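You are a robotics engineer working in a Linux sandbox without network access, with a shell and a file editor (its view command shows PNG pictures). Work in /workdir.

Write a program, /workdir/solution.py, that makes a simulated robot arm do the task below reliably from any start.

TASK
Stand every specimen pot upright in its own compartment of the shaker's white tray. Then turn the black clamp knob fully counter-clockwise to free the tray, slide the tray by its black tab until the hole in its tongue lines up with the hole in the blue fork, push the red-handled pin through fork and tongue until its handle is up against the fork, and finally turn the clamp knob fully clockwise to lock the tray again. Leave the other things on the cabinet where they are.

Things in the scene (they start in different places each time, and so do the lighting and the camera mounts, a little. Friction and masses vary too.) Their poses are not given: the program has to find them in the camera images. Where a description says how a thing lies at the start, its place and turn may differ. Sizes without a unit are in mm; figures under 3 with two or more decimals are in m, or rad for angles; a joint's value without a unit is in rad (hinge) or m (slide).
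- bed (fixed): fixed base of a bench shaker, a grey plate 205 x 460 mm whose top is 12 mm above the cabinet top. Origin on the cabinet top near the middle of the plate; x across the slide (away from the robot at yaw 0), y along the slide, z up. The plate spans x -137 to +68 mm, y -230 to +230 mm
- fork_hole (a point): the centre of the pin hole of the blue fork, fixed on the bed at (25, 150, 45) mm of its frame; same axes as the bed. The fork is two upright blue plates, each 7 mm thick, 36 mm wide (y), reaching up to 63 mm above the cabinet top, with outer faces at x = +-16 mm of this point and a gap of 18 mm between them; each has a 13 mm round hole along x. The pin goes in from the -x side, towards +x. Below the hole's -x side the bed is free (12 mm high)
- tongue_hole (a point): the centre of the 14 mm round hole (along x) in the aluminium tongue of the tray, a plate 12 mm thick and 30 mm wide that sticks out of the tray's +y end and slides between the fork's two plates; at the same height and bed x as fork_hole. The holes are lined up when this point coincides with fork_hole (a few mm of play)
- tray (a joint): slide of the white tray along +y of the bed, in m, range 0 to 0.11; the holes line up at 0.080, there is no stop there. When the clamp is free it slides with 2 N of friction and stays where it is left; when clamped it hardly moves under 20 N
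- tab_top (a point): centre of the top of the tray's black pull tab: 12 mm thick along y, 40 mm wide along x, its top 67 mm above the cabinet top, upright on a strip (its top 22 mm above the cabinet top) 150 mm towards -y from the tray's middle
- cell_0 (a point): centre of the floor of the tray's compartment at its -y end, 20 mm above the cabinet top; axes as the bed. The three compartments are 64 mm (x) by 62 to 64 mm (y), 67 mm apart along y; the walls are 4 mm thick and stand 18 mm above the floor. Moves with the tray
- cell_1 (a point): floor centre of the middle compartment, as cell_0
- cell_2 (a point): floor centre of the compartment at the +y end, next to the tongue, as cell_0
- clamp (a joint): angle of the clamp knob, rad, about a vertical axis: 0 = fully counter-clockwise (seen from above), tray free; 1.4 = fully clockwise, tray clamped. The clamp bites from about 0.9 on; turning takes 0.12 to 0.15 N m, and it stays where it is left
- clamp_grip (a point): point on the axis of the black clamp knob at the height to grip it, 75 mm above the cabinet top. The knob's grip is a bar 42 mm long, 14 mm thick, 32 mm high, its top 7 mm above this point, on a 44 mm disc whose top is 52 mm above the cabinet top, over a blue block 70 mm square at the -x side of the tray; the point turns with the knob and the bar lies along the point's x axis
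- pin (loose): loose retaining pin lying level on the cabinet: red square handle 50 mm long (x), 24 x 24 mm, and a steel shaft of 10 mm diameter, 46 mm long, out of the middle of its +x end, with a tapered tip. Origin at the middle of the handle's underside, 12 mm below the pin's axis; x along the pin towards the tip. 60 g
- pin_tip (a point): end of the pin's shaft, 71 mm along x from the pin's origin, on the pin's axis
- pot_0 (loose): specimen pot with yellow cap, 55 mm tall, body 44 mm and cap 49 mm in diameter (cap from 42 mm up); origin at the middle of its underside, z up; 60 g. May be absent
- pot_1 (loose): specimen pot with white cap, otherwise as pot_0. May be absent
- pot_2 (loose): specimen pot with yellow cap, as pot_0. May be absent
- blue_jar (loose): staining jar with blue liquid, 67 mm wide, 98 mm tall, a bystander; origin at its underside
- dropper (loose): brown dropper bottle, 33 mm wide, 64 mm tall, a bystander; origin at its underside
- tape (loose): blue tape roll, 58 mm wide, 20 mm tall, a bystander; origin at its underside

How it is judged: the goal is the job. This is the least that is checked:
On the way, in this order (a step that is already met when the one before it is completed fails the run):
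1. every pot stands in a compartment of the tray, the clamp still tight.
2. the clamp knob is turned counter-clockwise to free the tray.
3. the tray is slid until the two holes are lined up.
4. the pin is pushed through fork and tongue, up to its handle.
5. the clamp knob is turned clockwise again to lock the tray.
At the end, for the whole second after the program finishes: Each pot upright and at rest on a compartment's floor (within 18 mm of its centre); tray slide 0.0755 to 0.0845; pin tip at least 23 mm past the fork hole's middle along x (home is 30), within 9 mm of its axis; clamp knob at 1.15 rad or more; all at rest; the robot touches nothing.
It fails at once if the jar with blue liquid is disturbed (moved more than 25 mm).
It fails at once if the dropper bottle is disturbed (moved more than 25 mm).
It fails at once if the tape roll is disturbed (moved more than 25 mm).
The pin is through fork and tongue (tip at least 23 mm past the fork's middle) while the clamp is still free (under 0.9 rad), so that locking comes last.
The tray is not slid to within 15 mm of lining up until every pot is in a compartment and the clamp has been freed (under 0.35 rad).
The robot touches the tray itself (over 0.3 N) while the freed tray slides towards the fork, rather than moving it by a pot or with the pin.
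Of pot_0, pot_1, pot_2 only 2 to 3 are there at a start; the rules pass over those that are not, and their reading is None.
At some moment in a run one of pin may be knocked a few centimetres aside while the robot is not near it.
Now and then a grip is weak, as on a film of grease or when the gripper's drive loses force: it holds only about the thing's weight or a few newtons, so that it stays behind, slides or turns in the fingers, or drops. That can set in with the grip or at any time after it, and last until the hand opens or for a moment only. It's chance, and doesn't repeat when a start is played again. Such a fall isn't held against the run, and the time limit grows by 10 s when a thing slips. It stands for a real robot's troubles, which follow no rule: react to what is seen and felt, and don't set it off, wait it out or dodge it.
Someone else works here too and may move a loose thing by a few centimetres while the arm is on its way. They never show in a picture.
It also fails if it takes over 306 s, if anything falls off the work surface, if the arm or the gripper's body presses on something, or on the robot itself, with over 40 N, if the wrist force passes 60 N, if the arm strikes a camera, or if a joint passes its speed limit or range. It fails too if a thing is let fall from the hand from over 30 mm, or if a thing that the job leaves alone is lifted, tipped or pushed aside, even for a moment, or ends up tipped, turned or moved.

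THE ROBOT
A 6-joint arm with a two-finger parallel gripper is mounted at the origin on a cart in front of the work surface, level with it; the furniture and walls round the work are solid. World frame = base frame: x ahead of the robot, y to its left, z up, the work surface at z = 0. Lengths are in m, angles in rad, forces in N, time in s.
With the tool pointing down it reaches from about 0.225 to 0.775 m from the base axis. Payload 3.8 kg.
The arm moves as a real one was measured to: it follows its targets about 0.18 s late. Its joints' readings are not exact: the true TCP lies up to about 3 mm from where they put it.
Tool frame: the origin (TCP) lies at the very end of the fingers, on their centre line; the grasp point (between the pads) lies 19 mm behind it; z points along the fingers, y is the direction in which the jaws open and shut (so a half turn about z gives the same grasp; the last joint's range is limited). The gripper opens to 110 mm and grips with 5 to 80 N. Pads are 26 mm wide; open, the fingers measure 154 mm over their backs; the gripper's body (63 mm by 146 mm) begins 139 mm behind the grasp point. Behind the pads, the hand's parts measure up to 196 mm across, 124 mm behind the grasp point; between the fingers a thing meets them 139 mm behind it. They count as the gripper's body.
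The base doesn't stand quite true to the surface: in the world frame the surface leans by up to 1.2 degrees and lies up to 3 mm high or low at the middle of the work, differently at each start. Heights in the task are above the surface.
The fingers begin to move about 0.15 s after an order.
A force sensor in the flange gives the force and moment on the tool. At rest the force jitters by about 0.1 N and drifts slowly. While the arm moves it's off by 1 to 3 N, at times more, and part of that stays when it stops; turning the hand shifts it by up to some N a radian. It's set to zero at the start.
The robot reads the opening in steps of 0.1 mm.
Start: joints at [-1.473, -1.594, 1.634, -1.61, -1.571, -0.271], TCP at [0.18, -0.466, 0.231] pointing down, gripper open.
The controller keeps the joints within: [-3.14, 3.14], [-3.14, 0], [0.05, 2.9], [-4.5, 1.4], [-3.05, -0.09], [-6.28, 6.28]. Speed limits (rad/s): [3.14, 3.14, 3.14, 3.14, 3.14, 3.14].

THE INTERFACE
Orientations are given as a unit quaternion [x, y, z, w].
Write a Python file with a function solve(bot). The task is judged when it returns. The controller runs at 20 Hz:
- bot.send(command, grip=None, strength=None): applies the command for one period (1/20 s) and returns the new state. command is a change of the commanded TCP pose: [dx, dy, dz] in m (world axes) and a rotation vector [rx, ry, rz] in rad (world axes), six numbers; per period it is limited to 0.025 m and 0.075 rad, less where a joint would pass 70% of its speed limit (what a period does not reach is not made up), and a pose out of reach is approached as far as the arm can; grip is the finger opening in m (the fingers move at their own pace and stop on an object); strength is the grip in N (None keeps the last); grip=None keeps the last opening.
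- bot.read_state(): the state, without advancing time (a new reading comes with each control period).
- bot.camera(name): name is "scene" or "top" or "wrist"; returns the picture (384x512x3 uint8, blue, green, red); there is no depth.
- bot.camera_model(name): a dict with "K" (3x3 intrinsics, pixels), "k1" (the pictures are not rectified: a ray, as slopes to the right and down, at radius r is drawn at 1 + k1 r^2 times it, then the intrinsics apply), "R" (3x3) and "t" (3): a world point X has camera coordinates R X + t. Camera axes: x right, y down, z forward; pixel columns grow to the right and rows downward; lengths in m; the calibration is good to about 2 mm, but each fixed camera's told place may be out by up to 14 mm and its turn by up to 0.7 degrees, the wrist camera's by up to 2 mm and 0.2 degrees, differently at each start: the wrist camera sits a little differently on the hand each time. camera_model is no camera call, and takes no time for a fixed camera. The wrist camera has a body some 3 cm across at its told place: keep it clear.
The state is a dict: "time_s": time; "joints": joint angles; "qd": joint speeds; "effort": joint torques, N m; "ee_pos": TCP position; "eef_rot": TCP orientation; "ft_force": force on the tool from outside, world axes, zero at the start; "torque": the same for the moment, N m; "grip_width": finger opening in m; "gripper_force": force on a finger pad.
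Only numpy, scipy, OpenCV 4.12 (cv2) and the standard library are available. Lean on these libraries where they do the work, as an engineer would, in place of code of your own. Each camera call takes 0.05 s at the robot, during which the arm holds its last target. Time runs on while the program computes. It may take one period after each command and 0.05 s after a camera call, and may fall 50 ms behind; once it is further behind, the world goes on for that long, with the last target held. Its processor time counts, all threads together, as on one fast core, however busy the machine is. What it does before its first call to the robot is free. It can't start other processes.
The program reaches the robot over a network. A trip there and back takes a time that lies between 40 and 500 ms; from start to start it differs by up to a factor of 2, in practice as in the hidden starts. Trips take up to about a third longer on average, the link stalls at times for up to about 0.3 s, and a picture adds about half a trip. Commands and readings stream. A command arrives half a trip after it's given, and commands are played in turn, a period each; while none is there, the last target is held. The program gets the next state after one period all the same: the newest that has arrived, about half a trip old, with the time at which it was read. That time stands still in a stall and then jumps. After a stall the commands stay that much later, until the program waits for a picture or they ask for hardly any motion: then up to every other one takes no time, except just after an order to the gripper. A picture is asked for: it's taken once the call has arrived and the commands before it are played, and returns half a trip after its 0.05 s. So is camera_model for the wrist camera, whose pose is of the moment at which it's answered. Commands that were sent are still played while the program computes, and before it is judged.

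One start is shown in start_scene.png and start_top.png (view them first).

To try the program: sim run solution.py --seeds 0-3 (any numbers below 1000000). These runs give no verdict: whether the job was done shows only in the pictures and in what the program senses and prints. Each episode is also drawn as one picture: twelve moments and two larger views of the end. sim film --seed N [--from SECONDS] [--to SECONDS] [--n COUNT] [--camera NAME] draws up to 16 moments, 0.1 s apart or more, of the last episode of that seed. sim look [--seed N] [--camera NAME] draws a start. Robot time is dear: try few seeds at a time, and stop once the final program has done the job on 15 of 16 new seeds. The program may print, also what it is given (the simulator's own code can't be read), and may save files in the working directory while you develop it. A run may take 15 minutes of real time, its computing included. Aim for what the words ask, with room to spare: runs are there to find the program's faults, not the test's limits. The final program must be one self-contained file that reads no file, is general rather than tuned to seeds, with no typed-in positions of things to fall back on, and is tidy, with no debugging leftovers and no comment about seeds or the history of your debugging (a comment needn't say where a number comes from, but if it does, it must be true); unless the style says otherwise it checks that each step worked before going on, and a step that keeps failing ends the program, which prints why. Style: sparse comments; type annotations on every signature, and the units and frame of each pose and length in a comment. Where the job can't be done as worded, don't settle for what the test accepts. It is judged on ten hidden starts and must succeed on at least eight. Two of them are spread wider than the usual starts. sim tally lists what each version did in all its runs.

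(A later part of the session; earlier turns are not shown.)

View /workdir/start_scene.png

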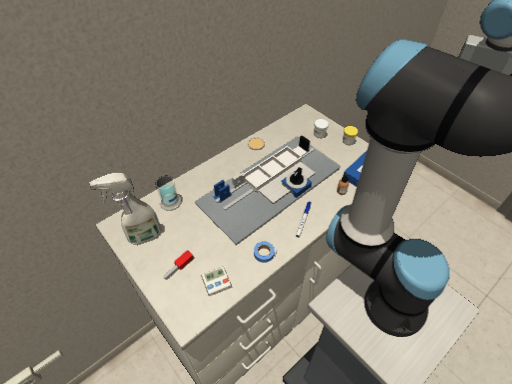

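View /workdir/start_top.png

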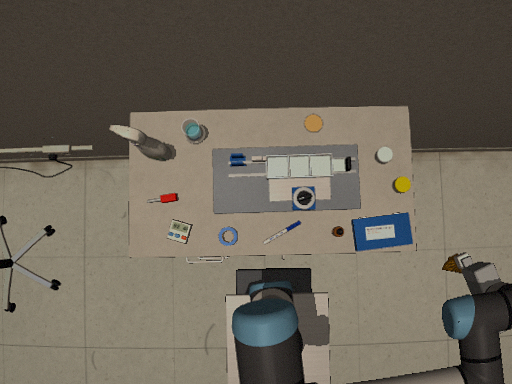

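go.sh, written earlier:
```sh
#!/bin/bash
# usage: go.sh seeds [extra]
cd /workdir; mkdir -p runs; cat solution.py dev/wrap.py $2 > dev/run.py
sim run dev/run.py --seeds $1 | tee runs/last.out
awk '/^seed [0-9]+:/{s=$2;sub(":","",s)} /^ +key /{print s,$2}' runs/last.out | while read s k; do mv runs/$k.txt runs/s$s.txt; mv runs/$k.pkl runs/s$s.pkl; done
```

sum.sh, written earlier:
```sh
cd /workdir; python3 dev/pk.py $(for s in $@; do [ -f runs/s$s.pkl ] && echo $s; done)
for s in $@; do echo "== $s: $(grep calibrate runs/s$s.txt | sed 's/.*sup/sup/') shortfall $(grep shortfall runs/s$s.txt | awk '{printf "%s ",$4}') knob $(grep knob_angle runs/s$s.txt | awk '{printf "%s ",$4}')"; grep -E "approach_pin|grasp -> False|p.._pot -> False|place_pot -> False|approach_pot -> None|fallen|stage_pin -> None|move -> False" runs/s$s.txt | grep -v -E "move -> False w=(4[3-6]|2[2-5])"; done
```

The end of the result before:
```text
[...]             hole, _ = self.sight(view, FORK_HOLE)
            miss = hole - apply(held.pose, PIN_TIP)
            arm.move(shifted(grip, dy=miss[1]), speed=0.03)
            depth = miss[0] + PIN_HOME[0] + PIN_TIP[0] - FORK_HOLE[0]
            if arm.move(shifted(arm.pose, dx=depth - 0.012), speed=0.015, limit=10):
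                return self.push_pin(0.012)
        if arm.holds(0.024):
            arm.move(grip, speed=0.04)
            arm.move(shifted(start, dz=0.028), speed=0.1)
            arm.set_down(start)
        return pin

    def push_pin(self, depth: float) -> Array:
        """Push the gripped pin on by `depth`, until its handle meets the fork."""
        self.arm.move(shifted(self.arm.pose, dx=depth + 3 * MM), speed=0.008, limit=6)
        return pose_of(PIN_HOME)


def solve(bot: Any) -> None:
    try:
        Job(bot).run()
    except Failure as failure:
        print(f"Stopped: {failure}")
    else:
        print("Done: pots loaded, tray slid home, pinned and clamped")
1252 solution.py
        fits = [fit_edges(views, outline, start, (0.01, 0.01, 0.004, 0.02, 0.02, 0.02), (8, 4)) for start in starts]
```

```bash
cd /workdir; python3 - <<'E'
import sys;sys.path.insert(0,'dev')
from ed import *
rep("            if widths[0] - widths[-1] > MM and len(widths) > 8 and np.ptp(widths[-7:]) < 0.25 * MM:\n",
"            stopped = self.empty() or self.state[\"gripper_force\"] > 0.3\n            if stopped and len(widths) > 8 and np.ptp(widths[-7:]) < 0.25 * MM:\n")
rep("    def firm(self)",'''    def empty(self) -> bool:
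        return self.width < 4 * MM

    def firm(self)''')
rep("if self.width > 0.005 and self.state","if not self.empty() and self.state")
rep('''        if self.holds(width) and not self.firm():
            self.set_down(start)
            return False
        return self.holds(width)
''','''        if self.holds(width) and self.firm():
            return True
        if not self.empty():
            self.set_down(start)
        return False
''')
between("        for above, speed in ((0.028","    def look",'''        last_stop = np.inf
        for above, speed in ((0.028, 0.1), (0.003, 0.035), (-0.001, 0.008)):
            while not self.move(shifted(seat, dz=above), speed=speed, limit=5):
                # An early touch counts only if it is felt twice at the same height.
                stop = self.pose[2, 3] - seat[2, 3]
                if stop < 4 * MM or stop > last_stop - 2 * MM:
                    return
                last_stop, speed = stop, 0.02

''')
rep("        if not arm.holds(2 * CAP_RADIUS):\n            return False\n        arm.set_down","        if arm.empty():\n            return False\n        arm.set_down")
rep("        if not arm.holds(0.024):\n            return None","        if arm.empty():\n            return None")
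rep("        if arm.holds(0.024):\n            arm.move(grip, speed=0.04)","        if not arm.empty():\n            arm.move(grip, speed=0.04)")
rep("            arm.open(0.11)\n            if find_cap","            arm.open(0.08)\n            if find_cap")
rep("[[32, 80, 0], [32, -80, 0], [-32, 80, 0], [-32, -80, 0], [-88, -45, 0]]","[[32, 98, 0], [32, -98, 0], [-32, 98, 0], [-32, -98, 0], [-88, -45, 0]]")
rep("# x-y outline of the gripper's body and the wrist camera, tool frame","# x-y outline of the open hand and the wrist camera, tool frame")
rep("    # Pots\n",'''    def wall_gap(self, tcp: Array) -> float:
        return self.wall - apply(self.arm.frame @ tcp, HAND_CORNERS)[:, 0].max()

    # Pots
''')
rep('''            body = apply(self.arm.frame @ hand_pose(pot, yaw), HAND_CORNERS)[:, 0].max()
            return min(fingers, self.wall - body, 0.025)''','''            return min(fingers, self.wall_gap(hand_pose(pot, yaw)), 0.025)''')
rep('''            if (apply(arm.frame @ grip, HAND_CORNERS)[:, 0].max() < self.wall
                    and apply(grip, HAND_CORNERS)[:, 1].max() < PLATE[3] + 0.03):
''','''            if self.wall_gap(grip) > -0.01 and apply(grip, HAND_CORNERS)[:, 1].max() < PLATE[3] + 0.04:
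''')
rep("((0.03, -0.11, 0.17), 0), ((0.03, 0.08, 0.19), 0))","((0.02, -0.11, 0.17), 0), ((0.02, 0.09, 0.19), 0))")
rep('''            if np.isnan(angle):
                raise Failure("the clamp knob's white line is not in the picture")
            if abs(angle - goal) < 0.1:
''','''            if np.isnan(angle):
                angle = CLAMP_TIGHT / 2
                continue
            if abs(angle - goal) < 0.06:
''')
rep('f"the clamp knob does not turn to {goal} rad"','f"the clamp knob is not seen to reach {goal} rad"')
rep('''from the white line on the knob's bar."""''','''from the white line on the knob's bar; NaN if it isn't seen."""''')
rep('''            if arm.move(hand_pose(grip, FREE_YAW - angle), speed=0.06, limit=8):
                if arm.take(0.014, 0.03, KNOB_GRIP):
                    arm.move(hand_pose(grip, FREE_YAW - past_stop), spin=0.6, limit=30)
                    angle = goal
''','''            if (arm.move(hand_pose(grip, FREE_YAW - angle), speed=0.06, limit=8)
                    and arm.take(0.014, 0.03, KNOB_GRIP)):
                arm.move(hand_pose(grip, FREE_YAW - past_stop), spin=0.6, limit=30)
                angle = goal
''')
between("    def slide_tray","    # Pin\n",'''    def find_tab(self) -> Array:
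        """Look down at the tab, which updates the tray's place; the TCP pose to grip it."""
        point = np.array([0, self.tray + TAB_Y, TAB_HOLD])
        yaw = np.pi if self.wall_gap(hand_pose(point, np.pi)) > 0.015 else 0.0
        self.arm.travel(hand_pose((*point[:2], TRAVEL_HEIGHT), yaw))
        view = self.arm.look()
        rough = self.tray = match_tray(view)
        tab, self.tray = self.sight(view, np.array([0, rough + TAB_Y, TAB_HOLD]))
        return hand_pose(tab + (0, self.tray - rough, 0), yaw)

    def slide_tray(self) -> None:
        arm = self.arm
        aim = TRAY_HOME + 0.6 * MM  # the pads give under the tray's friction
        arm.open(0.036, wait=False)
        grip = self.find_tab()
        for _ in range(TRIES):
            arm.move(shifted(grip, dz=0.035))
            if arm.move(grip, speed=0.06, limit=8) and arm.take(0.012, 0.036):
                arm.move(shifted(grip, dy=aim - self.tray), speed=0.04, limit=15)
                self.tray += arm.pose[1, 3] - grip[1, 3]
            arm.open(0.036)
            grip = self.find_tab()
            if abs(self.tray - TRAY_HOME) < 3 * MM:
                shortfall = self.tray_shortfall()
                if abs(shortfall) < 1.2 * MM:
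                    return
                aim += shortfall
                grip = self.find_tab()
        raise Failure("the holes of tongue and fork do not line up")

''')
rep('''        if arm.holds(0.024) and arm.firm() and held.support > 0.4:
            hole, _ = self.sight(view, FORK_HOLE)
''','''        hole, self.tray = self.sight(view, FORK_HOLE)
        if arm.holds(0.024) and arm.firm() and held.support > 0.4 and self.lined_up():
''')
rep("            self.arm.open(PIN_OPENING)\n        raise Failure(\"the pin does not","            self.arm.open(PIN_OPENING)\n            if not self.lined_up():\n                self.slide_tray()\n        raise Failure(\"the pin does not")
rep("            if abs(self.tray - TRAY_HOME) < 3 * MM:","            if self.lined_up():")
rep("    def tray_shortfall",'''    def lined_up(self) -> bool:
        return abs(self.tray - TRAY_HOME) < 2.5 * MM

    def tray_shortfall''')
rep("        fits = [fit_edges(views, outline, start, (0.01, 0.01, 0.004, 0.02, 0.02, 0.02), (8, 4)) for start in starts]","        fits = [fit_edges(views, outline, start, (0.01, 0.01, 0.004, 0.02, 0.02, 0.02), (8, 4))\n                for start in starts]")
rep("# The pin is brought onto the bed at once: it lies where a knock can send it out of reach.","# The pin goes onto the bed at once, as a knock could send it off the cabinet or out of reach.")
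rep("PLATE = MM * np.array([-137.5, 68.5, -230, 230, 0, 9.5])","PLATE = MM * np.array([-137.5, 68.5, -230, 230, 0, 9.5])  # up to where its bevelled edge shows")
rep("        self.bottle: Array | None = None\n","        self.bottle: Array | None = None  # middle of the spray bottle's foot\n")
rep("and points are in the bed frame: origin on the cabinet top, x across the slide, y along it.\n","and points are in the bed frame: origin on the cabinet top, x across the slide, y along it, z up.\nA pot is given by the middle of its underside, the pin by that of its handle (x towards the tip).\n")
save()
E
cat > dev/x_pin.py <<'E'

import random
_sp=Job.stage_pin;_tp=Job.thread_pin;_c=[0,0]
def _drop(arm,cond):
    snd=arm.send;done=[]
    def send(t,**g):
        if (done or cond((np.linalg.inv(arm.frame)@t)[:3,3])) and len(done)<12:
            done.append(1);g=dict(grip=.03 if len(done)<8 else 0.)
        snd(t,**g)
    arm.send=send;return snd
def _stage(self,pin):
    _c[0]+=1
    if _c[0]>1: return _sp(self,pin)
    yd=random.uniform(.17,pin[1,3]);print('drop y',round(yd,3));snd=_drop(self.arm,lambda p:p[1]<yd and p[2]>.1);r=_sp(self,pin);self.arm.send=snd;return r
def _thread(self,pin,l):
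    _c[1]+=1
    if _c[1]>1: return _tp(self,pin,l)
    xd=random.uniform(-.072,-.035);print('drop x',round(xd,3));snd=_drop(self.arm,lambda p:p[0]>xd);r=_tp(self,pin,l);self.arm.send=snd;return r
Job.stage_pin=_stage;Job.thread_pin=_thread
def _run(self):
    self.fetch_pin(self.search_pin(self.survey()));self.turn_knob(0.);self.slide_tray();self.insert_pin()
Job.run=_run
E
dev/go.sh 112-115 dev/x_pin.py | grep -v -E "key|printed|drawn"; bash dev/sum.sh 112 113 114 115
```

```text
seed 112: ran (166.6 s, 3.51 s of it while the program computed)
  peaks (forces smoothed over 0.04 s; joint_speed as a share of its limit): {'wrist_N': 15.55, 'joint_speed': 0.52}; upsets: ['pin knocked at 31.3 s']
    drop y 0.307
    drop x -0.04
    Stopped: the pin does not go through fork and tongue
seed 113: ran (145.48 s, 3.26 s of it while the program computed)
  peaks (forces smoothed over 0.04 s; joint_speed as a share of its limit): {'wrist_N': 25.48, 'joint_speed': 0.53}
    drop y 0.353
    drop x -0.038
    Done: pots loaded, tray slid home, pinned and clamped
seed 114: ran (146.54 s, 3.32 s of it while the program computed)
  peaks (forces smoothed over 0.04 s; joint_speed as a share of its limit): {'wrist_N': 25.98, 'joint_speed': 0.45}; upsets: ['pin knocked at 67.0 s']
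    drop y 0.289
    drop x -0.041
    Done: pots loaded, tray slid home, pinned and clamped
seed 115: stopped at 42.58 s: the force at the wrist passed 60 N (42.58 s, 2.92 s of it while the program computed)
  peaks (forces smoothed over 0.04 s; joint_speed as a share of its limit): {'wrist_N': 60.47, 'joint_speed': 0.49}; upsets: ['pin knocked at 8.5 s']
    drop y 0.209
4 run
112 [(42.0, 12), (79.4, 10), (99.3, 14), (109.1, 11), (118.8, 11), (128.5, 10), (139.6, 14), (148.1, 16), (156.6, 16), (164.3, 13)]
113 [(98.0, 12), (102.2, 23), (105.2, 26), (115.1, 25), (120.0, 27), (122.1, 22), (137.5, 13)]
114 [(56.9, 19), (116.0, 17), (121.2, 17), (124.4, 27), (138.6, 16)]
== 112: sup 0.91) mount [2.3 0.5 0. ] shortfall 0.0002  knob 1.3482 -0.0035 
  19.9 approach_pin -> <[ -5.6 444.8   0. ] y-96.1 p-0.0>
  30.2 stage_pin -> None
  40.0 approach_pin -> <[-15.3 253.6   0. ] y-154.8 p-0.0>
  43.5 move -> False w=40.0 at <[-13.1 255.7   7.6] y25.3 p-0.3>
  60.9 approach_pin -> <[-83.6 164.7  12. ] y-0.2 p-0.0>
  89.5 approach_pin -> <[-83.6 164.7  12. ] y-0.3 p-0.0>
  99.9 move -> False w=21.9 at <[-26.2 150.   38.5] y-180.0 p0.0>
 104.8 approach_pin -> <[-32.7 149.2  33. ] y0.3 p-1.7>
 109.7 move -> False w=21.9 at <[-33.1 149.3  37.9] y-179.7 p-0.1>
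 114.5 approach_pin -> <[-32.1 149.2  33. ] y0.3 p-1.8>
 119.4 move -> False w=21.9 at <[-32.3 149.3  38. ] y-179.7 p-0.0>
 124.2 approach_pin -> <[-31.3 148.9  33. ] y0.3 p-1.4>
 129.2 move -> False w=21.9 at <[-30.9 149.2  38.2] y-179.7 p-0.0>
 134.0 approach_pin -> <[-29.3 148.9  33. ] y0.4 p-1.1>
 136.8 grasp -> False w=23.7 at <[-31.4 148.9  38. ] y-179.6 p0.0>
 143.7 approach_pin -> <[-28.7 148.6  33. ] y1.0 p-1.4>
 152.2 approach_pin -> <[-28.7 148.6  33. ] y1.0 p-1.4>
 160.9 approach_pin -> <[-28.7 148.6  33. ] y0.9 p-1.6>
== 113: sup 0.90) mount [ 1.3 -0.9 -0.3] shortfall 0.0003  knob 1.3753 0.0032 
  18.6 approach_pin -> <[-57.  378.3   0. ] y144.0 p-0.0>
  30.4 stage_pin -> None
  40.3 approach_pin -> <[-67.8 357.2   0. ] y147.5 p-0.0>
  60.0 approach_pin -> <[-84.6 165.   12. ] y-0.2 p-0.0>
  88.8 approach_pin -> <[-84.6 165.1  12. ] y-0.4 p-0.0>
  97.2 move -> False w=21.8 at <[-31.2 149.2  37.6] y-180.0 p-0.2>
 101.4 move -> False w=21.8 at <[-86.4 165.1  32.4] y179.6 p0.0>
 102.6 move -> False w=21.9 at <[-86.2 165.1  27.2] y179.6 p0.1>
 109.2 approach_pin -> <[-93.4 164.7  12. ] y0.3 p-0.0>
 127.3 approach_pin -> <[-92.4 164.3  12. ] y0.9 p-0.0>
 143.8 approach_pin -> <[-15.2 148.8  33. ] y0.3 p-2.2>
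== 114: sup 0.93) mount [2.1 1.8 0.1] shortfall 0.0003  knob 1.2974 0.0034 
  18.9 approach_pin -> <[-105.2  332.5    0. ] y131.2 p-0.0>
  30.6 stage_pin -> None
  45.2 approach_pin -> <[-205.   176.2    0. ] y87.7 p-0.0>
  64.8 approach_pin -> <[-83.3 165.1  12. ] y0.2 p-0.0>
  93.3 approach_pin -> <[-23.5 187.   12. ] y7.4 p-0.0>
 108.1 approach_pin -> <[-84.7 165.   12. ] y-0.1 p-0.0>
 117.6 move -> False w=21.9 at <[-33.1 149.4  38.2] y-180.0 p-0.0>
 121.7 move -> False w=21.9 at <[-86.4 165.1  34.1] y179.9 p0.1>
 122.9 move -> False w=21.9 at <[-86.  165.2  29.2] y179.9 p0.1>
 123.8 move -> False w=21.9 at <[-85.9 165.2  27.7] y179.8 p0.1>
 128.4 approach_pin -> <[-92.2 165.3  12. ] y0.3 p-0.0>
 144.8 approach_pin -> <[-15.  148.8  33. ] y0.7 p-1.6>
== 115: sup 0.92) mount [1.7 0.8 0.2] shortfall  knob 
  19.7 approach_pin -> <[-142.5  447.2    0. ] y-170.5 p-0.0>
  31.2 stage_pin -> None
  40.7 approach_pin -> <[-145.8  183.4    0. ] y160.3 p-0.0>
mv: cannot stat 'runs/0.052285.pkl': No such file or directory
```

```bash
cd /workdir && wc -l solution.py && sed -n 1,520p solution.py
```

```bash
cd /workdir && sed -n 520,920p solution.py
```

```bash
cd /workdir && sed -n '920,$p' solution.py; cat dev/x_pin.py dev/go.sh dev/sum.sh
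```

```text
1279 solution.py
"""Load the shaker's tray with the specimen pots, slide it home, pin it and clamp it.

Lengths are in m, angles in rad, forces in N. A pose is a 4x4 matrix. Unless noted, poses
and points are in the bed frame: origin on the cabinet top, x across the slide, y along it, z up.
A pot is given by the middle of its underside, the pin by that of its handle (x towards the tip).
"""
from __future__ import annotations

from dataclasses import dataclass, replace
from typing import Any, Callable, Sequence

import cv2
import numpy as np
from scipy.optimize import least_squares
from scipy.spatial.transform import Rotation

Array = np.ndarray
Vector = Sequence[float] | Array
MM = 1e-3
PERIOD = 0.05  # s

# Boxes are (x0, x1, y0, y1, z0, z1). Fixed parts: bed frame.
PLATE = MM * np.array([-137.5, 68.5, -230, 230, 0, 9.5])  # up to where its bevelled edge shows
BLOCK = MM * np.array([-135, -65, -85, -15, 12, 36])
FIXED_BOXES = np.vstack([PLATE, BLOCK, MM * np.array([
    [9, 16, 132, 168, 12, 63],  # fork, near plate
    [34, 41, 132, 168, 12, 63],  # fork, far plate
    [-25, -15, -228, 180, 12, 16],  # rail
])])
KNOB_BOX = MM * np.array([-122, -78, -72, -28, 36, 82])
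# Sliding parts: bed frame with y from the tray's middle.
TAB = MM * np.array([-20, 20, -156, -144, 22, 67])
TRAY_BOXES = np.vstack([TAB, MM * np.array([
    [-36, 36, -102.5, 102.5, 16, 38],  # compartments
    [-105, -36, -95, 95, 16, 20.5],  # flange
    [19, 31, 115, 145, 30, 60],  # tongue
])])
POTS_BOX = MM * np.array([-32, 32, -99, 99, 38, 75])
TRAY_HOME = 0.020  # y of the tray's middle when the holes line up
CELL_PITCH, CELL_FLOOR = 0.067, 0.020  # y spacing and z
FORK_HOLE = MM * np.array([25, 150, 45])
KNOB = MM * np.array([-100, -50, 0])
MARK = MM * np.array([4, 20, -1, 1, 81.8, 82])  # white line, knob frame
HANDLE = MM * np.array([-25, 25, -12, 12, 0, 24])  # pin frame
CAP_RADIUS, BODY_RADIUS, CAP_BOTTOM, POT_HEIGHT = 0.0245, 0.022, 0.042, 0.055  # pot frame
BED_TOP = 0.012  # z
TAB_Y = -0.150  # from the tray's middle
FORK_FACE = 0.009  # x of the fork's near face
PIN_TIP = MM * np.array([71, 0, 12])  # pin frame
PIN_HOME = MM * np.array([-16, 150, 33])  # the pin's origin with its handle against the fork
PIN_STAGE = MM * np.array([-85, 165, 12])  # where the pin is laid to be gripped afresh
POT_STAGE = MM * np.array([-90, -190, 12])  # a free corner of the bed, where a fallen pot is stood up
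APRON = MM * np.array([-115, 0, 138, 200, 12, 60])  # the free part of the bed in front of the fork
CLAMP_TIGHT = 1.4  # clamp angle
FREE_YAW = np.pi  # yaw of the knob's white line at clamp angle 0
CABINET = (0.33, 0.56)  # half size in x and y of the area searched round the bed

# TCP heights when gripping: above the pot's or pin's underside, or above the cabinet top.
POT_HOLD, PIN_HOLD, KNOB_HOLD, TAB_HOLD = 0.028, 0.005, 0.058, 0.044
POT_OPENING, PIN_OPENING = 0.070, 0.040
TRAVEL_HEIGHT = 0.12  # z of the TCP
CARRY_HEIGHT = 0.095  # z of a carried pot's underside
# x-y outline of the open hand and the wrist camera, tool frame
HAND_CORNERS = MM * np.array([[32, 98, 0], [32, -98, 0], [-32, 98, 0], [-32, -98, 0], [-88, -45, 0]])
DOWN = Rotation.from_euler("x", np.pi)
LOWEST_YAW = np.radians(-130)  # of the hand, world frame
# Grips, N. Loose things are held lightly, so that they slide in the pads before forces get high.
LOOSE_GRIP, KNOB_GRIP = 12.0, 20.0
TRIES = 6


class Failure(Exception):
    """A step kept failing; the message says which."""


# ---------------------------------------------------------------- geometry

def pose_of(position: Vector, rotvec: Vector = (0, 0, 0)) -> Array:
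    pose = np.eye(4)
    pose[:3, :3] = cv2.Rodrigues(np.array(rotvec, float))[0]
    pose[:3, 3] = position
    return pose


def flat_pose(position: Vector, yaw: float) -> Array:
    return pose_of(position, (0, 0, yaw))


def hand_pose(position: Vector, yaw: float) -> Array:
    """TCP pose, pointing down. The wrist camera is on the side opposite to `yaw`."""
    return flat_pose(position, yaw) @ pose_of((0, 0, 0), (np.pi, 0, 0))


def shifted(pose: Array, dx: float = 0.0, dy: float = 0.0, dz: float = 0.0) -> Array:
    return pose_of((dx, dy, dz)) @ pose


def backed(tcp: Array, distance: float) -> Array:
    """The TCP pose drawn back along the fingers."""
    return tcp @ pose_of((0, 0, -distance))


def apply(pose: Array, points: Vector) -> Array:
    return np.asarray(points) @ pose[:3, :3].T + pose[:3, 3]


def yaw_of(pose: Array) -> float:
    return float(np.arctan2(pose[1, 0], pose[0, 0]))


def wrap(angle: float, low: float = -np.pi) -> float:
    return (angle - low) % (2 * np.pi) + low


def circle(radius: float, count: int) -> Array:
    angles = np.linspace(0, 2 * np.pi, count, endpoint=False)
    return radius * np.c_[np.cos(angles), np.sin(angles), np.zeros(count)]


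def grid(centre: Vector, half: Vector, step: float) -> Array:
    """Level grid of points round `centre`, reaching `half` (x, y) to each side."""
    axes = [step * np.arange(-round(h / step), round(h / step) + 1) for h in half]
    x, y = np.meshgrid(*axes, indexing="ij")
    return np.dstack([x, y, np.zeros_like(x)]) + centre


def inside(box: Array, points: Array, margin: float = 0.0) -> Array:
    """Whether points lie within the box's x-y footprint."""
    xy = points[..., :2]
    return ((xy > box[0:4:2] - margin) & (xy < box[1:4:2] + margin)).all(axis=-1)


# ---------------------------------------------------------------- pictures

@dataclass
class View:
    image: Array  # float32, blue-green-red
    matrix: Array  # intrinsics, pixels
    k1: float
    camera: Array  # takes points of the working frame to the camera frame
    clear: Array  # 1 where the fingers don't hide the scene

    def within(self, frame: Array) -> View:
        return replace(self, camera=self.camera @ frame)

    def eye(self) -> Array:
        return np.linalg.inv(self.camera)[:3, 3]

    def project(self, points: Array) -> Array:
        local = apply(self.camera, points)
        slope = local[..., :2] / np.maximum(local[..., 2:], 0.01)
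        slope = slope * (1 + self.k1 * np.minimum((slope ** 2).sum(-1, keepdims=True), 1))
        return slope * np.diag(self.matrix)[:2] + self.matrix[:2, 2]

    def sample(self, points: Array) -> Array:
        """Colours at a 2-D array of points; NaN where hidden or outside the picture."""
        pixels = self.project(points).astype(np.float32)
        colours = cv2.remap(self.image, pixels, None, cv2.INTER_LINEAR)
        colours[cv2.remap(self.clear, pixels, None, cv2.INTER_NEAREST) == 0] = np.nan
        return colours


def make_view(image: Array, model: dict[str, Any], camera: Array) -> View:
    clear = np.zeros(image.shape[:2], np.uint8)
    clear[4:-4, 4:-4] = 1
    smooth = cv2.GaussianBlur(image.astype(np.float32), (0, 0), 0.6)
    return View(smooth, np.array(model["K"]), float(model["k1"]), camera, clear)


def mask_fingers(view: View, tcp: Array, opening: float) -> None:
    # (half width, thickness, z) of a finger's cross-sections, tool frame
    sections = MM * np.array([[14, 4, 2], [15, 22, -45], [17, 44, -115], [20, 50, -165]])
    for side in (-1, 1):
        corners = np.array([[x, side * (opening / 2 + y), z] for width, depth, z in sections
                            for x in (-width, width) for y in (-1.5 * MM, depth)])
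        pixels = view.project(apply(tcp, corners)).astype(np.int32)
        cv2.fillConvexPoly(view.clear, cv2.convexHull(pixels), 0)


def ramp(values: Array, low: float, high: float) -> Array:
    return np.nan_to_num(np.clip((values - low) / (high - low), 0, 1)).astype(np.float32)


def blueness(colours: Array) -> Array:
    blue, red = colours[..., 0], colours[..., 2]
    return ramp((blue - red) / (blue + red + 10), 0.06, 0.24)


def redness(colours: Array) -> Array:
    red, rest = colours[..., 2], colours[..., :2].max(axis=-1)
    return ramp((red - rest) / (red + rest + 10), 0.33, 0.47)


def blackness(colours: Array) -> Array:
    level = colours.max(axis=-1)
    return ramp(-level / np.nanpercentile(level, 80), -0.55, -0.35)


def cover(feature: Array, shape: Array) -> Array:
    """Mean of the feature under the shape, for each place of the shape's centre."""
    kernel = shape.astype(np.float32) / shape.sum()
    return cv2.filter2D(feature, -1, kernel, borderType=cv2.BORDER_CONSTANT)


def best_match(points: Array, score: Callable[[Array], Array], yaws: Array, half: float,
               step: float) -> tuple[Array, float]:
    """Flat pose on the grid `points` that scores best; `score` gets the turned template grid."""
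    template = grid((0, 0, 0), (half, half), step)
    scores = np.array([score(apply(flat_pose((0, 0, 0), -yaw), template)) for yaw in yaws])
    turn, row, column = np.unravel_index(scores.argmax(), scores.shape)
    return flat_pose(points[row, column], yaws[turn]), float(scores.max())


# ---------------------------------------------------------------- edge fitting
# Edges are rows of (point, tangent, 1 if it slides with the tray), in the object's frame.

def line_edges(start: Array, end: Array, spacing: float) -> Array:
    length = np.linalg.norm(end - start)
    count = max(2, min(int(length / spacing), 40))
    points = start + np.outer((np.arange(count) + 1) / (count + 1), end - start)
    return np.c_[points, np.tile((end - start) / length, (count, 1)), np.zeros(count)]


def top_edges(box: Array, spacing: float) -> Array:
    corners = box[[[0, 2, 5], [1, 2, 5], [1, 3, 5], [0, 3, 5]]]
    return np.vstack([line_edges(corners[i - 1], corners[i], spacing) for i in range(4)])


def box_silhouette(box: Array, eye: Array) -> Array:
    """The level edges that bound the box as seen from `eye`."""
    limits = box.reshape(3, 2)
    facing = np.c_[eye < limits[:, 0], eye > limits[:, 1]]
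    edges = []
    for along, a, b in ((0, 1, 2), (1, 0, 2)):
        for i, j in np.ndindex(2, 2):
            if facing[a, i] != facing[b, j]:
                ends = np.zeros((2, 3))
                ends[:, along], ends[:, a], ends[:, b] = limits[along], limits[a, i], limits[b, j]
                edges.append(line_edges(*ends, 2 * MM))
    return np.vstack(edges)


def cylinder_sides(start: Array, end: Array, radius: float, eye: Array) -> Array:
    side = np.cross(end - start, eye - start)
    side *= radius / np.linalg.norm(side)
    return np.vstack([line_edges(start + s, end + s, 2 * MM) for s in (side, -side)])


def rim_edges(radius: float, z: float, count: int) -> Array:
    rim = circle(1, count)
    return np.c_[radius * rim + (0, 0, z), np.cross((0, 0, 1), rim), np.zeros(count)]


def in_sight(points: Array, boxes: Array, eye: Array) -> Array:
    """For each point, whether its line of sight passes through none of the boxes."""
    points = points[:, None, :3]
    sight = eye - points + 1e-9
    low, high = (boxes[:, 0::2] - points) / sight, (boxes[:, 1::2] - points) / sight
    enter = np.maximum(np.minimum(low, high).max(axis=-1), 1e-3)
    return (enter >= np.maximum(low, high).min(axis=-1)).all(axis=1)


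def shaker_outline(tray: float, loaded: bool, near: Array | None = None) -> Callable[[Array], Array]:
    """Outline with the tray's middle at y = `tray`; only the part round `near`, if given."""
    slide = np.array([0, 0, tray, tray, 0, 0])
    moving = np.vstack([top_edges(box + slide, 2 * MM) for box in TRAY_BOXES])
    moving[:, 6] = 1
    edges = np.vstack([moving] + [top_edges(box, 2 * MM) for box in FIXED_BOXES])
    if near is not None:
        edges = edges[np.linalg.norm(edges[:, :2] - near[:2], axis=1) < 0.075]
    boxes = np.vstack([FIXED_BOXES, KNOB_BOX, TRAY_BOXES + slide] + [POTS_BOX + slide] * loaded)
    return lambda eye: edges[in_sight(edges, boxes, eye)]


def pin_outline(pin: Array, shaft: bool) -> Callable[[Array], Array]:
    """Outline of the handle of a pin at about the pose `pin`, and optionally of its shaft."""
    rounded = HANDLE + 0.7 * MM * np.array([1, -1, 1, -1, 1, -1])

    def outline(eye: Array) -> Array:
        edges = box_silhouette(rounded, eye)
        if in_fork(pin):  # the fork hides the handle's front
            edges = edges[edges[:, 0] < HANDLE[1] - 8 * MM]
        if shaft:
            sides = cylinder_sides(PIN_TIP - (0.042, 0, 0), PIN_TIP - (0.007, 0, 0), 4.8 * MM, eye)
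            edges = np.vstack([edges, sides])
        return edges

    return outline


def pot_outline(eye: Array) -> Array:
    """The rims and sides of a pot that are in sight, in a frame at its middle."""
    bottom, neck, top = np.array([0, CAP_BOTTOM, POT_HEIGHT]) - POT_HEIGHT / 2
    parts = []
    if np.hypot(*eye[:2]) > 0.3 * abs(eye[2]):
        parts += [cylinder_sides(np.array([0, 0, low]), np.array([0, 0, high]), radius, eye)
                  for low, high, radius in ((bottom + 3 * MM, neck, BODY_RADIUS), (neck, top, CAP_RADIUS))]
    for radius, z, whole in ((BODY_RADIUS - MM, bottom, eye[2] < bottom), (CAP_RADIUS, neck, False),
                             (CAP_RADIUS, top, eye[2] > top)):
        rim = rim_edges(radius, z, 60)
        parts.append(rim[whole | (((eye - rim[:, :3]) * rim[:, :3])[:, :2].sum(axis=1) > 0)])
    edges = np.vstack(parts)
    share = (neck - edges[:, 2:3]) / (eye[2] - edges[:, 2:3] + 1e-9)
    at_neck = edges[:, :2] + share * (eye[:2] - edges[:, :2])
    return edges[(share[:, 0] <= 1e-6) | (edges[:, 2] >= neck) | (np.hypot(*at_neck.T) > CAP_RADIUS)]


def project_edges(view: View, edges: Array) -> tuple[Array, Array]:
    """The edges' pixels and unit normals."""
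    pixels = view.project(edges[:, :3])
    tangents = view.project(edges[:, :3] + MM * edges[:, 3:6]) - pixels
    return pixels, tangents[:, ::-1] * (1, -1) / np.linalg.norm(tangents, axis=1, keepdims=True)


def find_edges(view: View, edges: Array, reach: float) -> tuple[Array, Array, Array, int]:
    """Search `reach` pixels to each side of the edges for the step in colour.

    Returns the edges found, their pixels, their normals, and how many were in sight.
    """
    pixels, normals = project_edges(view, edges)
    offsets = np.arange(-reach - 1, reach + 1.01, 0.5)
    lines = (pixels[:, None] + offsets[:, None] * normals[:, None]).astype(np.float32)
    seen = cv2.remap(view.clear, lines, None, cv2.INTER_NEAREST).all(axis=1)
    profiles = cv2.remap(view.image, lines, None, cv2.INTER_CUBIC)
    slopes = np.linalg.norm(profiles[:, 2:] - profiles[:, :-2], axis=-1)
    before, slope, after = slopes[:, :-2], slopes[:, 1:-1], slopes[:, 2:]
    offsets = offsets[2:-2]
    crests = (slope > before) & (slope >= after) & (slope > 2 + 0.012 * np.linalg.norm(profiles[:, 2:-2], axis=-1))
    best = np.arange(len(edges)), (crests * slope * np.exp(-(offsets / reach) ** 2)).argmax(axis=1)
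    found = seen & crests[best]
    bend = np.minimum((before - 2 * slope + after)[best], -1e-6)
    shift = offsets[best[1]] + 0.25 * (before - after)[best] / bend
    return edges[found], (pixels + shift[:, None] * normals)[found], normals[found], int(seen.sum())


@dataclass
class Fit:
    pose: Array  # of the object, in the views' frame
    slide: float  # shift of the sliding edges along the object's y
    mount: Array  # correction to the camera frame
    support: float  # share of the edges in sight that the pictures confirm


def fit_edges(views: Sequence[View], outline: Callable[[Array], Array], guess: Array,
              doubt: Vector, reaches: Vector) -> Fit:
    """Refine the pose `guess` until the outline lies on the pictures' edges.

    `doubt` holds the prior spread of: position and rotation in the object's frame, then
    optionally the slide, and the camera's position and rotation. Zero holds a value fixed.
    """
    spread = np.pad(np.array(doubt, float), (0, 13 - len(doubt)))
    free = spread > 0

    def unpack(values: Array) -> Fit:
        full = np.zeros(13)
        full[free] = values * spread[free]
        return Fit(guess @ pose_of(full[:3], full[3:6]), full[6], pose_of(full[7:10], full[10:]), 0.0)

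    def placed(view: View, fit: Fit) -> View:
        return replace(view, camera=fit.mount @ view.camera @ fit.pose)

    def slid(edges: Array, slide: float) -> Array:
        return edges + np.outer(edges[:, 6], slide * np.eye(7)[1])

    def misses(values: Array) -> Array:
        fit = unpack(values)
        return np.concatenate([
            ((placed(view, fit).project(slid(edges, fit.slide - slide)[:, :3]) - pixels) * normals).sum(axis=1)
            for view, (edges, pixels, normals, _) in zip(views, matches)])

    values = np.zeros(free.sum())
    for reach in reaches:
        fit = unpack(values)
        slide = fit.slide
        matches = [find_edges(view, slid(outline(view.eye()), slide), reach)
                   for view in (placed(view, fit) for view in views)]
        values = least_squares(lambda v: np.r_[np.arcsinh(misses(v) * 5 / reach), v], values,
                               ftol=1e-3, max_nfev=10).x
    visible = sum(match[3] for match in matches)
    return replace(unpack(values), support=(np.abs(misses(values)) < reaches[-1] / 2).sum() / max(visible, 20))


# ---------------------------------------------------------------- finding things

def match_bed(view: View, centre: Vector, half: Vector, yaws: Array) -> tuple[Array, float]:
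    """Rough pose of the bed in the view's frame, from the knob, its block and the fork."""
    step = 2.5 * MM
    points = grid(centre, half, step)
    block, fork = (blueness(view.sample(points + (0, 0, z))) for z in (BLOCK[5], FORK_HOLE[2]))
    knob = blackness(view.sample(points + (0, 0, 0.055)))

    def score(local: Array) -> Array:
        radius = np.linalg.norm(local - KNOB, axis=-1)
        ring = (radius > 0.025) & (radius < 0.033)
        plates = (np.abs(local - FORK_HOLE)[..., :2] < 0.018).all(axis=-1)
        return (cover(block, inside(BLOCK, local) & (radius > 0.035)) - cover(block, ring)
                + cover(knob, radius < 0.021) - cover(knob, ring) + cover(fork, plates))

    return best_match(points, score, yaws, 0.18, step)


def calibrate(front: list[View], back: list[View], tray: float) -> Fit:
    """The bed's pose and the wrist camera's mounting error, from views half a turn apart."""
    outline = shaker_outline(tray, False)

    def place(views: list[View], guess: Array) -> Fit:
        starts = [shifted(guess, *shift) for shift in grid((0, 0, 0), (0.006, 0.006), 0.006).reshape(-1, 3)]
        fits = [fit_edges(views, outline, start, (0.01, 0.01, 0.004, 0.02, 0.02, 0.02), (8, 4))
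                for start in starts]
        return max(fits, key=lambda fit: fit.support)

    first = place(front, match_bed(front[-1], (0, 0, 0), (0.23, 0.23), np.radians([-1, 0, 1]))[0]).pose
    error = (first - place(back, first).pose)[:3, 3] * (0.5, 0.5, 0)
    mount = pose_of(front[0].camera[:3, :3] @ error)
    views = [replace(view, camera=mount @ view.camera) for view in front + back]
    fit = fit_edges(views, outline, shifted(first, *-error),
                    (0.005, 0.005, 0.004, 0.02, 0.02, 0.02, 0.004, *[0.002] * 3, *[0.003] * 3), (7, 4, 2, 2))
    return replace(fit, mount=fit.mount @ mount)


def match_tray(view: View) -> float:
    """Rough y of the tray's middle, from its black tab."""
    points = grid((0, TRAY_HOME + TAB[2] - 0.02, TAB[5]), (0.015, 0.075), MM)
    black = cv2.blur(blackness(view.sample(points)), (11, 1)).mean(axis=0)
    dark = np.flatnonzero(black > 0.8 * black.max())
    # The tab's shaded side shows towards the camera, so its far edge is the top's.
    y = points[0, dark, 1]
    return float((y.min() if view.eye()[1] > y.mean() else y.max()) - TAB[2:4].mean())


def edge_field(colours: Array, blur: float, faint: float) -> Array:
    """Edges as complex numbers: size 0 to 1, angle twice that of the normal from the row axis.

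    `blur` is in pixels, `faint` the relative change of colour per pixel that counts in full.
    """
    logs = np.log(colours + 12)
    smooth = cv2.GaussianBlur(np.dstack([logs, 2 * (logs[..., 1] - logs[..., 0])]), (0, 0), blur)
    down, right = np.nan_to_num(np.gradient(smooth, axis=(0, 1)))
    slope = ((down + 1j * right) ** 2).sum(axis=-1)
    return ramp(np.sqrt(np.abs(slope)), faint / 2, faint) * np.exp(1j * np.angle(slope))


def match_edges(field: Array, template: Array) -> Array:
    """For each place of the template's centre, the share of its edges that the field shows."""
    weight, total = np.abs(template), 0.0
    for n in (1, 2):
        for wave in (np.cos, np.sin):
            total += cv2.filter2D(np.float32(np.abs(field) * wave(n * np.angle(field))), -1,
                                  np.float32(weight * wave(n * np.angle(template))))
    return total / (2 * weight.sum())


def match_rims(colours: Array, step: float) -> Array:
    """For each point of a level grid, the share of a cap's rim that shows round it."""
    disc = grid((0, 0, 0), (0.03, 0.03), step)
    band = np.clip(1 - np.abs(np.linalg.norm(disc, axis=-1) - CAP_RADIUS) / (2 * MM), 0, 1)
    rim = band * np.exp(2j * np.arctan2(disc[..., 1], disc[..., 0]))
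    return match_edges(edge_field(colours, 1.6 * MM / step, 8 * step), rim)


def match_cap_colour(colours: Array, step: float) -> Array:
    """For each point of a level grid, 1 if a yellow or white disc lies round it."""
    logs = np.log(colours + 12)
    radius = np.linalg.norm(grid((0, 0, 0), (0.03, 0.03), step), axis=-1)
    top = (radius > 0.015) & (radius < 0.022)
    yellow = (logs[..., 1] - logs[..., 0] > 0.7) & (logs[..., 2] - logs[..., 1] < 0.4)
    white = np.ptp(logs, axis=-1) < 0.3
    level = np.nan_to_num(logs.max(axis=-1), nan=np.nanmedian(logs))
    no_shadow = ramp(cover(level, radius < 0.022) - cover(level, radius > 0.028), -0.22, -0.08)
    return ramp(np.maximum(cover(np.float32(yellow), top), cover(np.float32(white), top) * no_shadow), 0.55, 0.8)


def peaks(points: Array, score: Array, least: float, apart: float = 0.04) -> list[Array]:
    """The points at which the score peaks above `least`, best first."""
    found = []
    while score.max() > least:
        found.append(points[np.unravel_index(score.argmax(), score.shape)])
        score = np.where(np.linalg.norm(points - found[-1], axis=-1) < apart, least, score)
    return found


def white_balance(view: View, tray: float) -> Array:
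    """Channel gains that make the tray's floor neutral."""
    floor = view.sample(grid((0, tray, CELL_FLOOR), (0.025, 0.09), 3 * MM)).reshape(-1, 3)
    white = np.nanpercentile(floor, 70, axis=0)
    return (white.mean() / white).astype(np.float32)


def match_pin(view: View, centre: Vector, half: Vector) -> tuple[Array, float]:
    """Rough pose of the handle lying at the height of `centre`, up to a half turn."""
    step = 2 * MM
    points = grid(centre, half, step)
    red = redness(view.sample(points + (0, 0, 0.018)))

    def score(local: Array) -> Array:
        handle = inside(HANDLE, local)
        return cover(red, handle) - cover(red, inside(HANDLE, local, 0.008) & ~handle)

    return best_match(points, score, np.radians(np.arange(0, 180, 6)), 0.04, step)


def find_pots(overview: View) -> list[Array]:
    """Underside centres of the pots that stand upright anywhere on the cabinet."""
    step = 2 * MM
    points = grid((0, 0, 0), CABINET, step)
    colours = overview.sample(points + (0, 0, POT_HEIGHT))
    pots = peaks(points, match_rims(colours, step) * match_cap_colour(colours, step), 0.7)
    return [pot + (0, 0, BED_TOP * inside(PLATE, pot)) for pot in pots if not inside(BLOCK, pot)]


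def find_cap(view: View, near: Array, reach: float, others: Sequence[Array] = (),
             least: float = 0.55) -> Array | None:
    """Underside centre of the pot standing within `reach` of `near`, apart from the `others`."""
    points = grid(near, (reach + 0.03, reach + 0.03), MM)
    score = match_rims(view.sample(points + (0, 0, POT_HEIGHT)), MM)
    distance = np.linalg.norm(points - near, axis=-1)
    score[distance > reach] = 0
    for other in others:
        score[np.linalg.norm(points - other, axis=-1) < np.minimum(distance, 0.035)] = 0
    # The rim is chamfered; the lighting decides which of its two edges shows.
```

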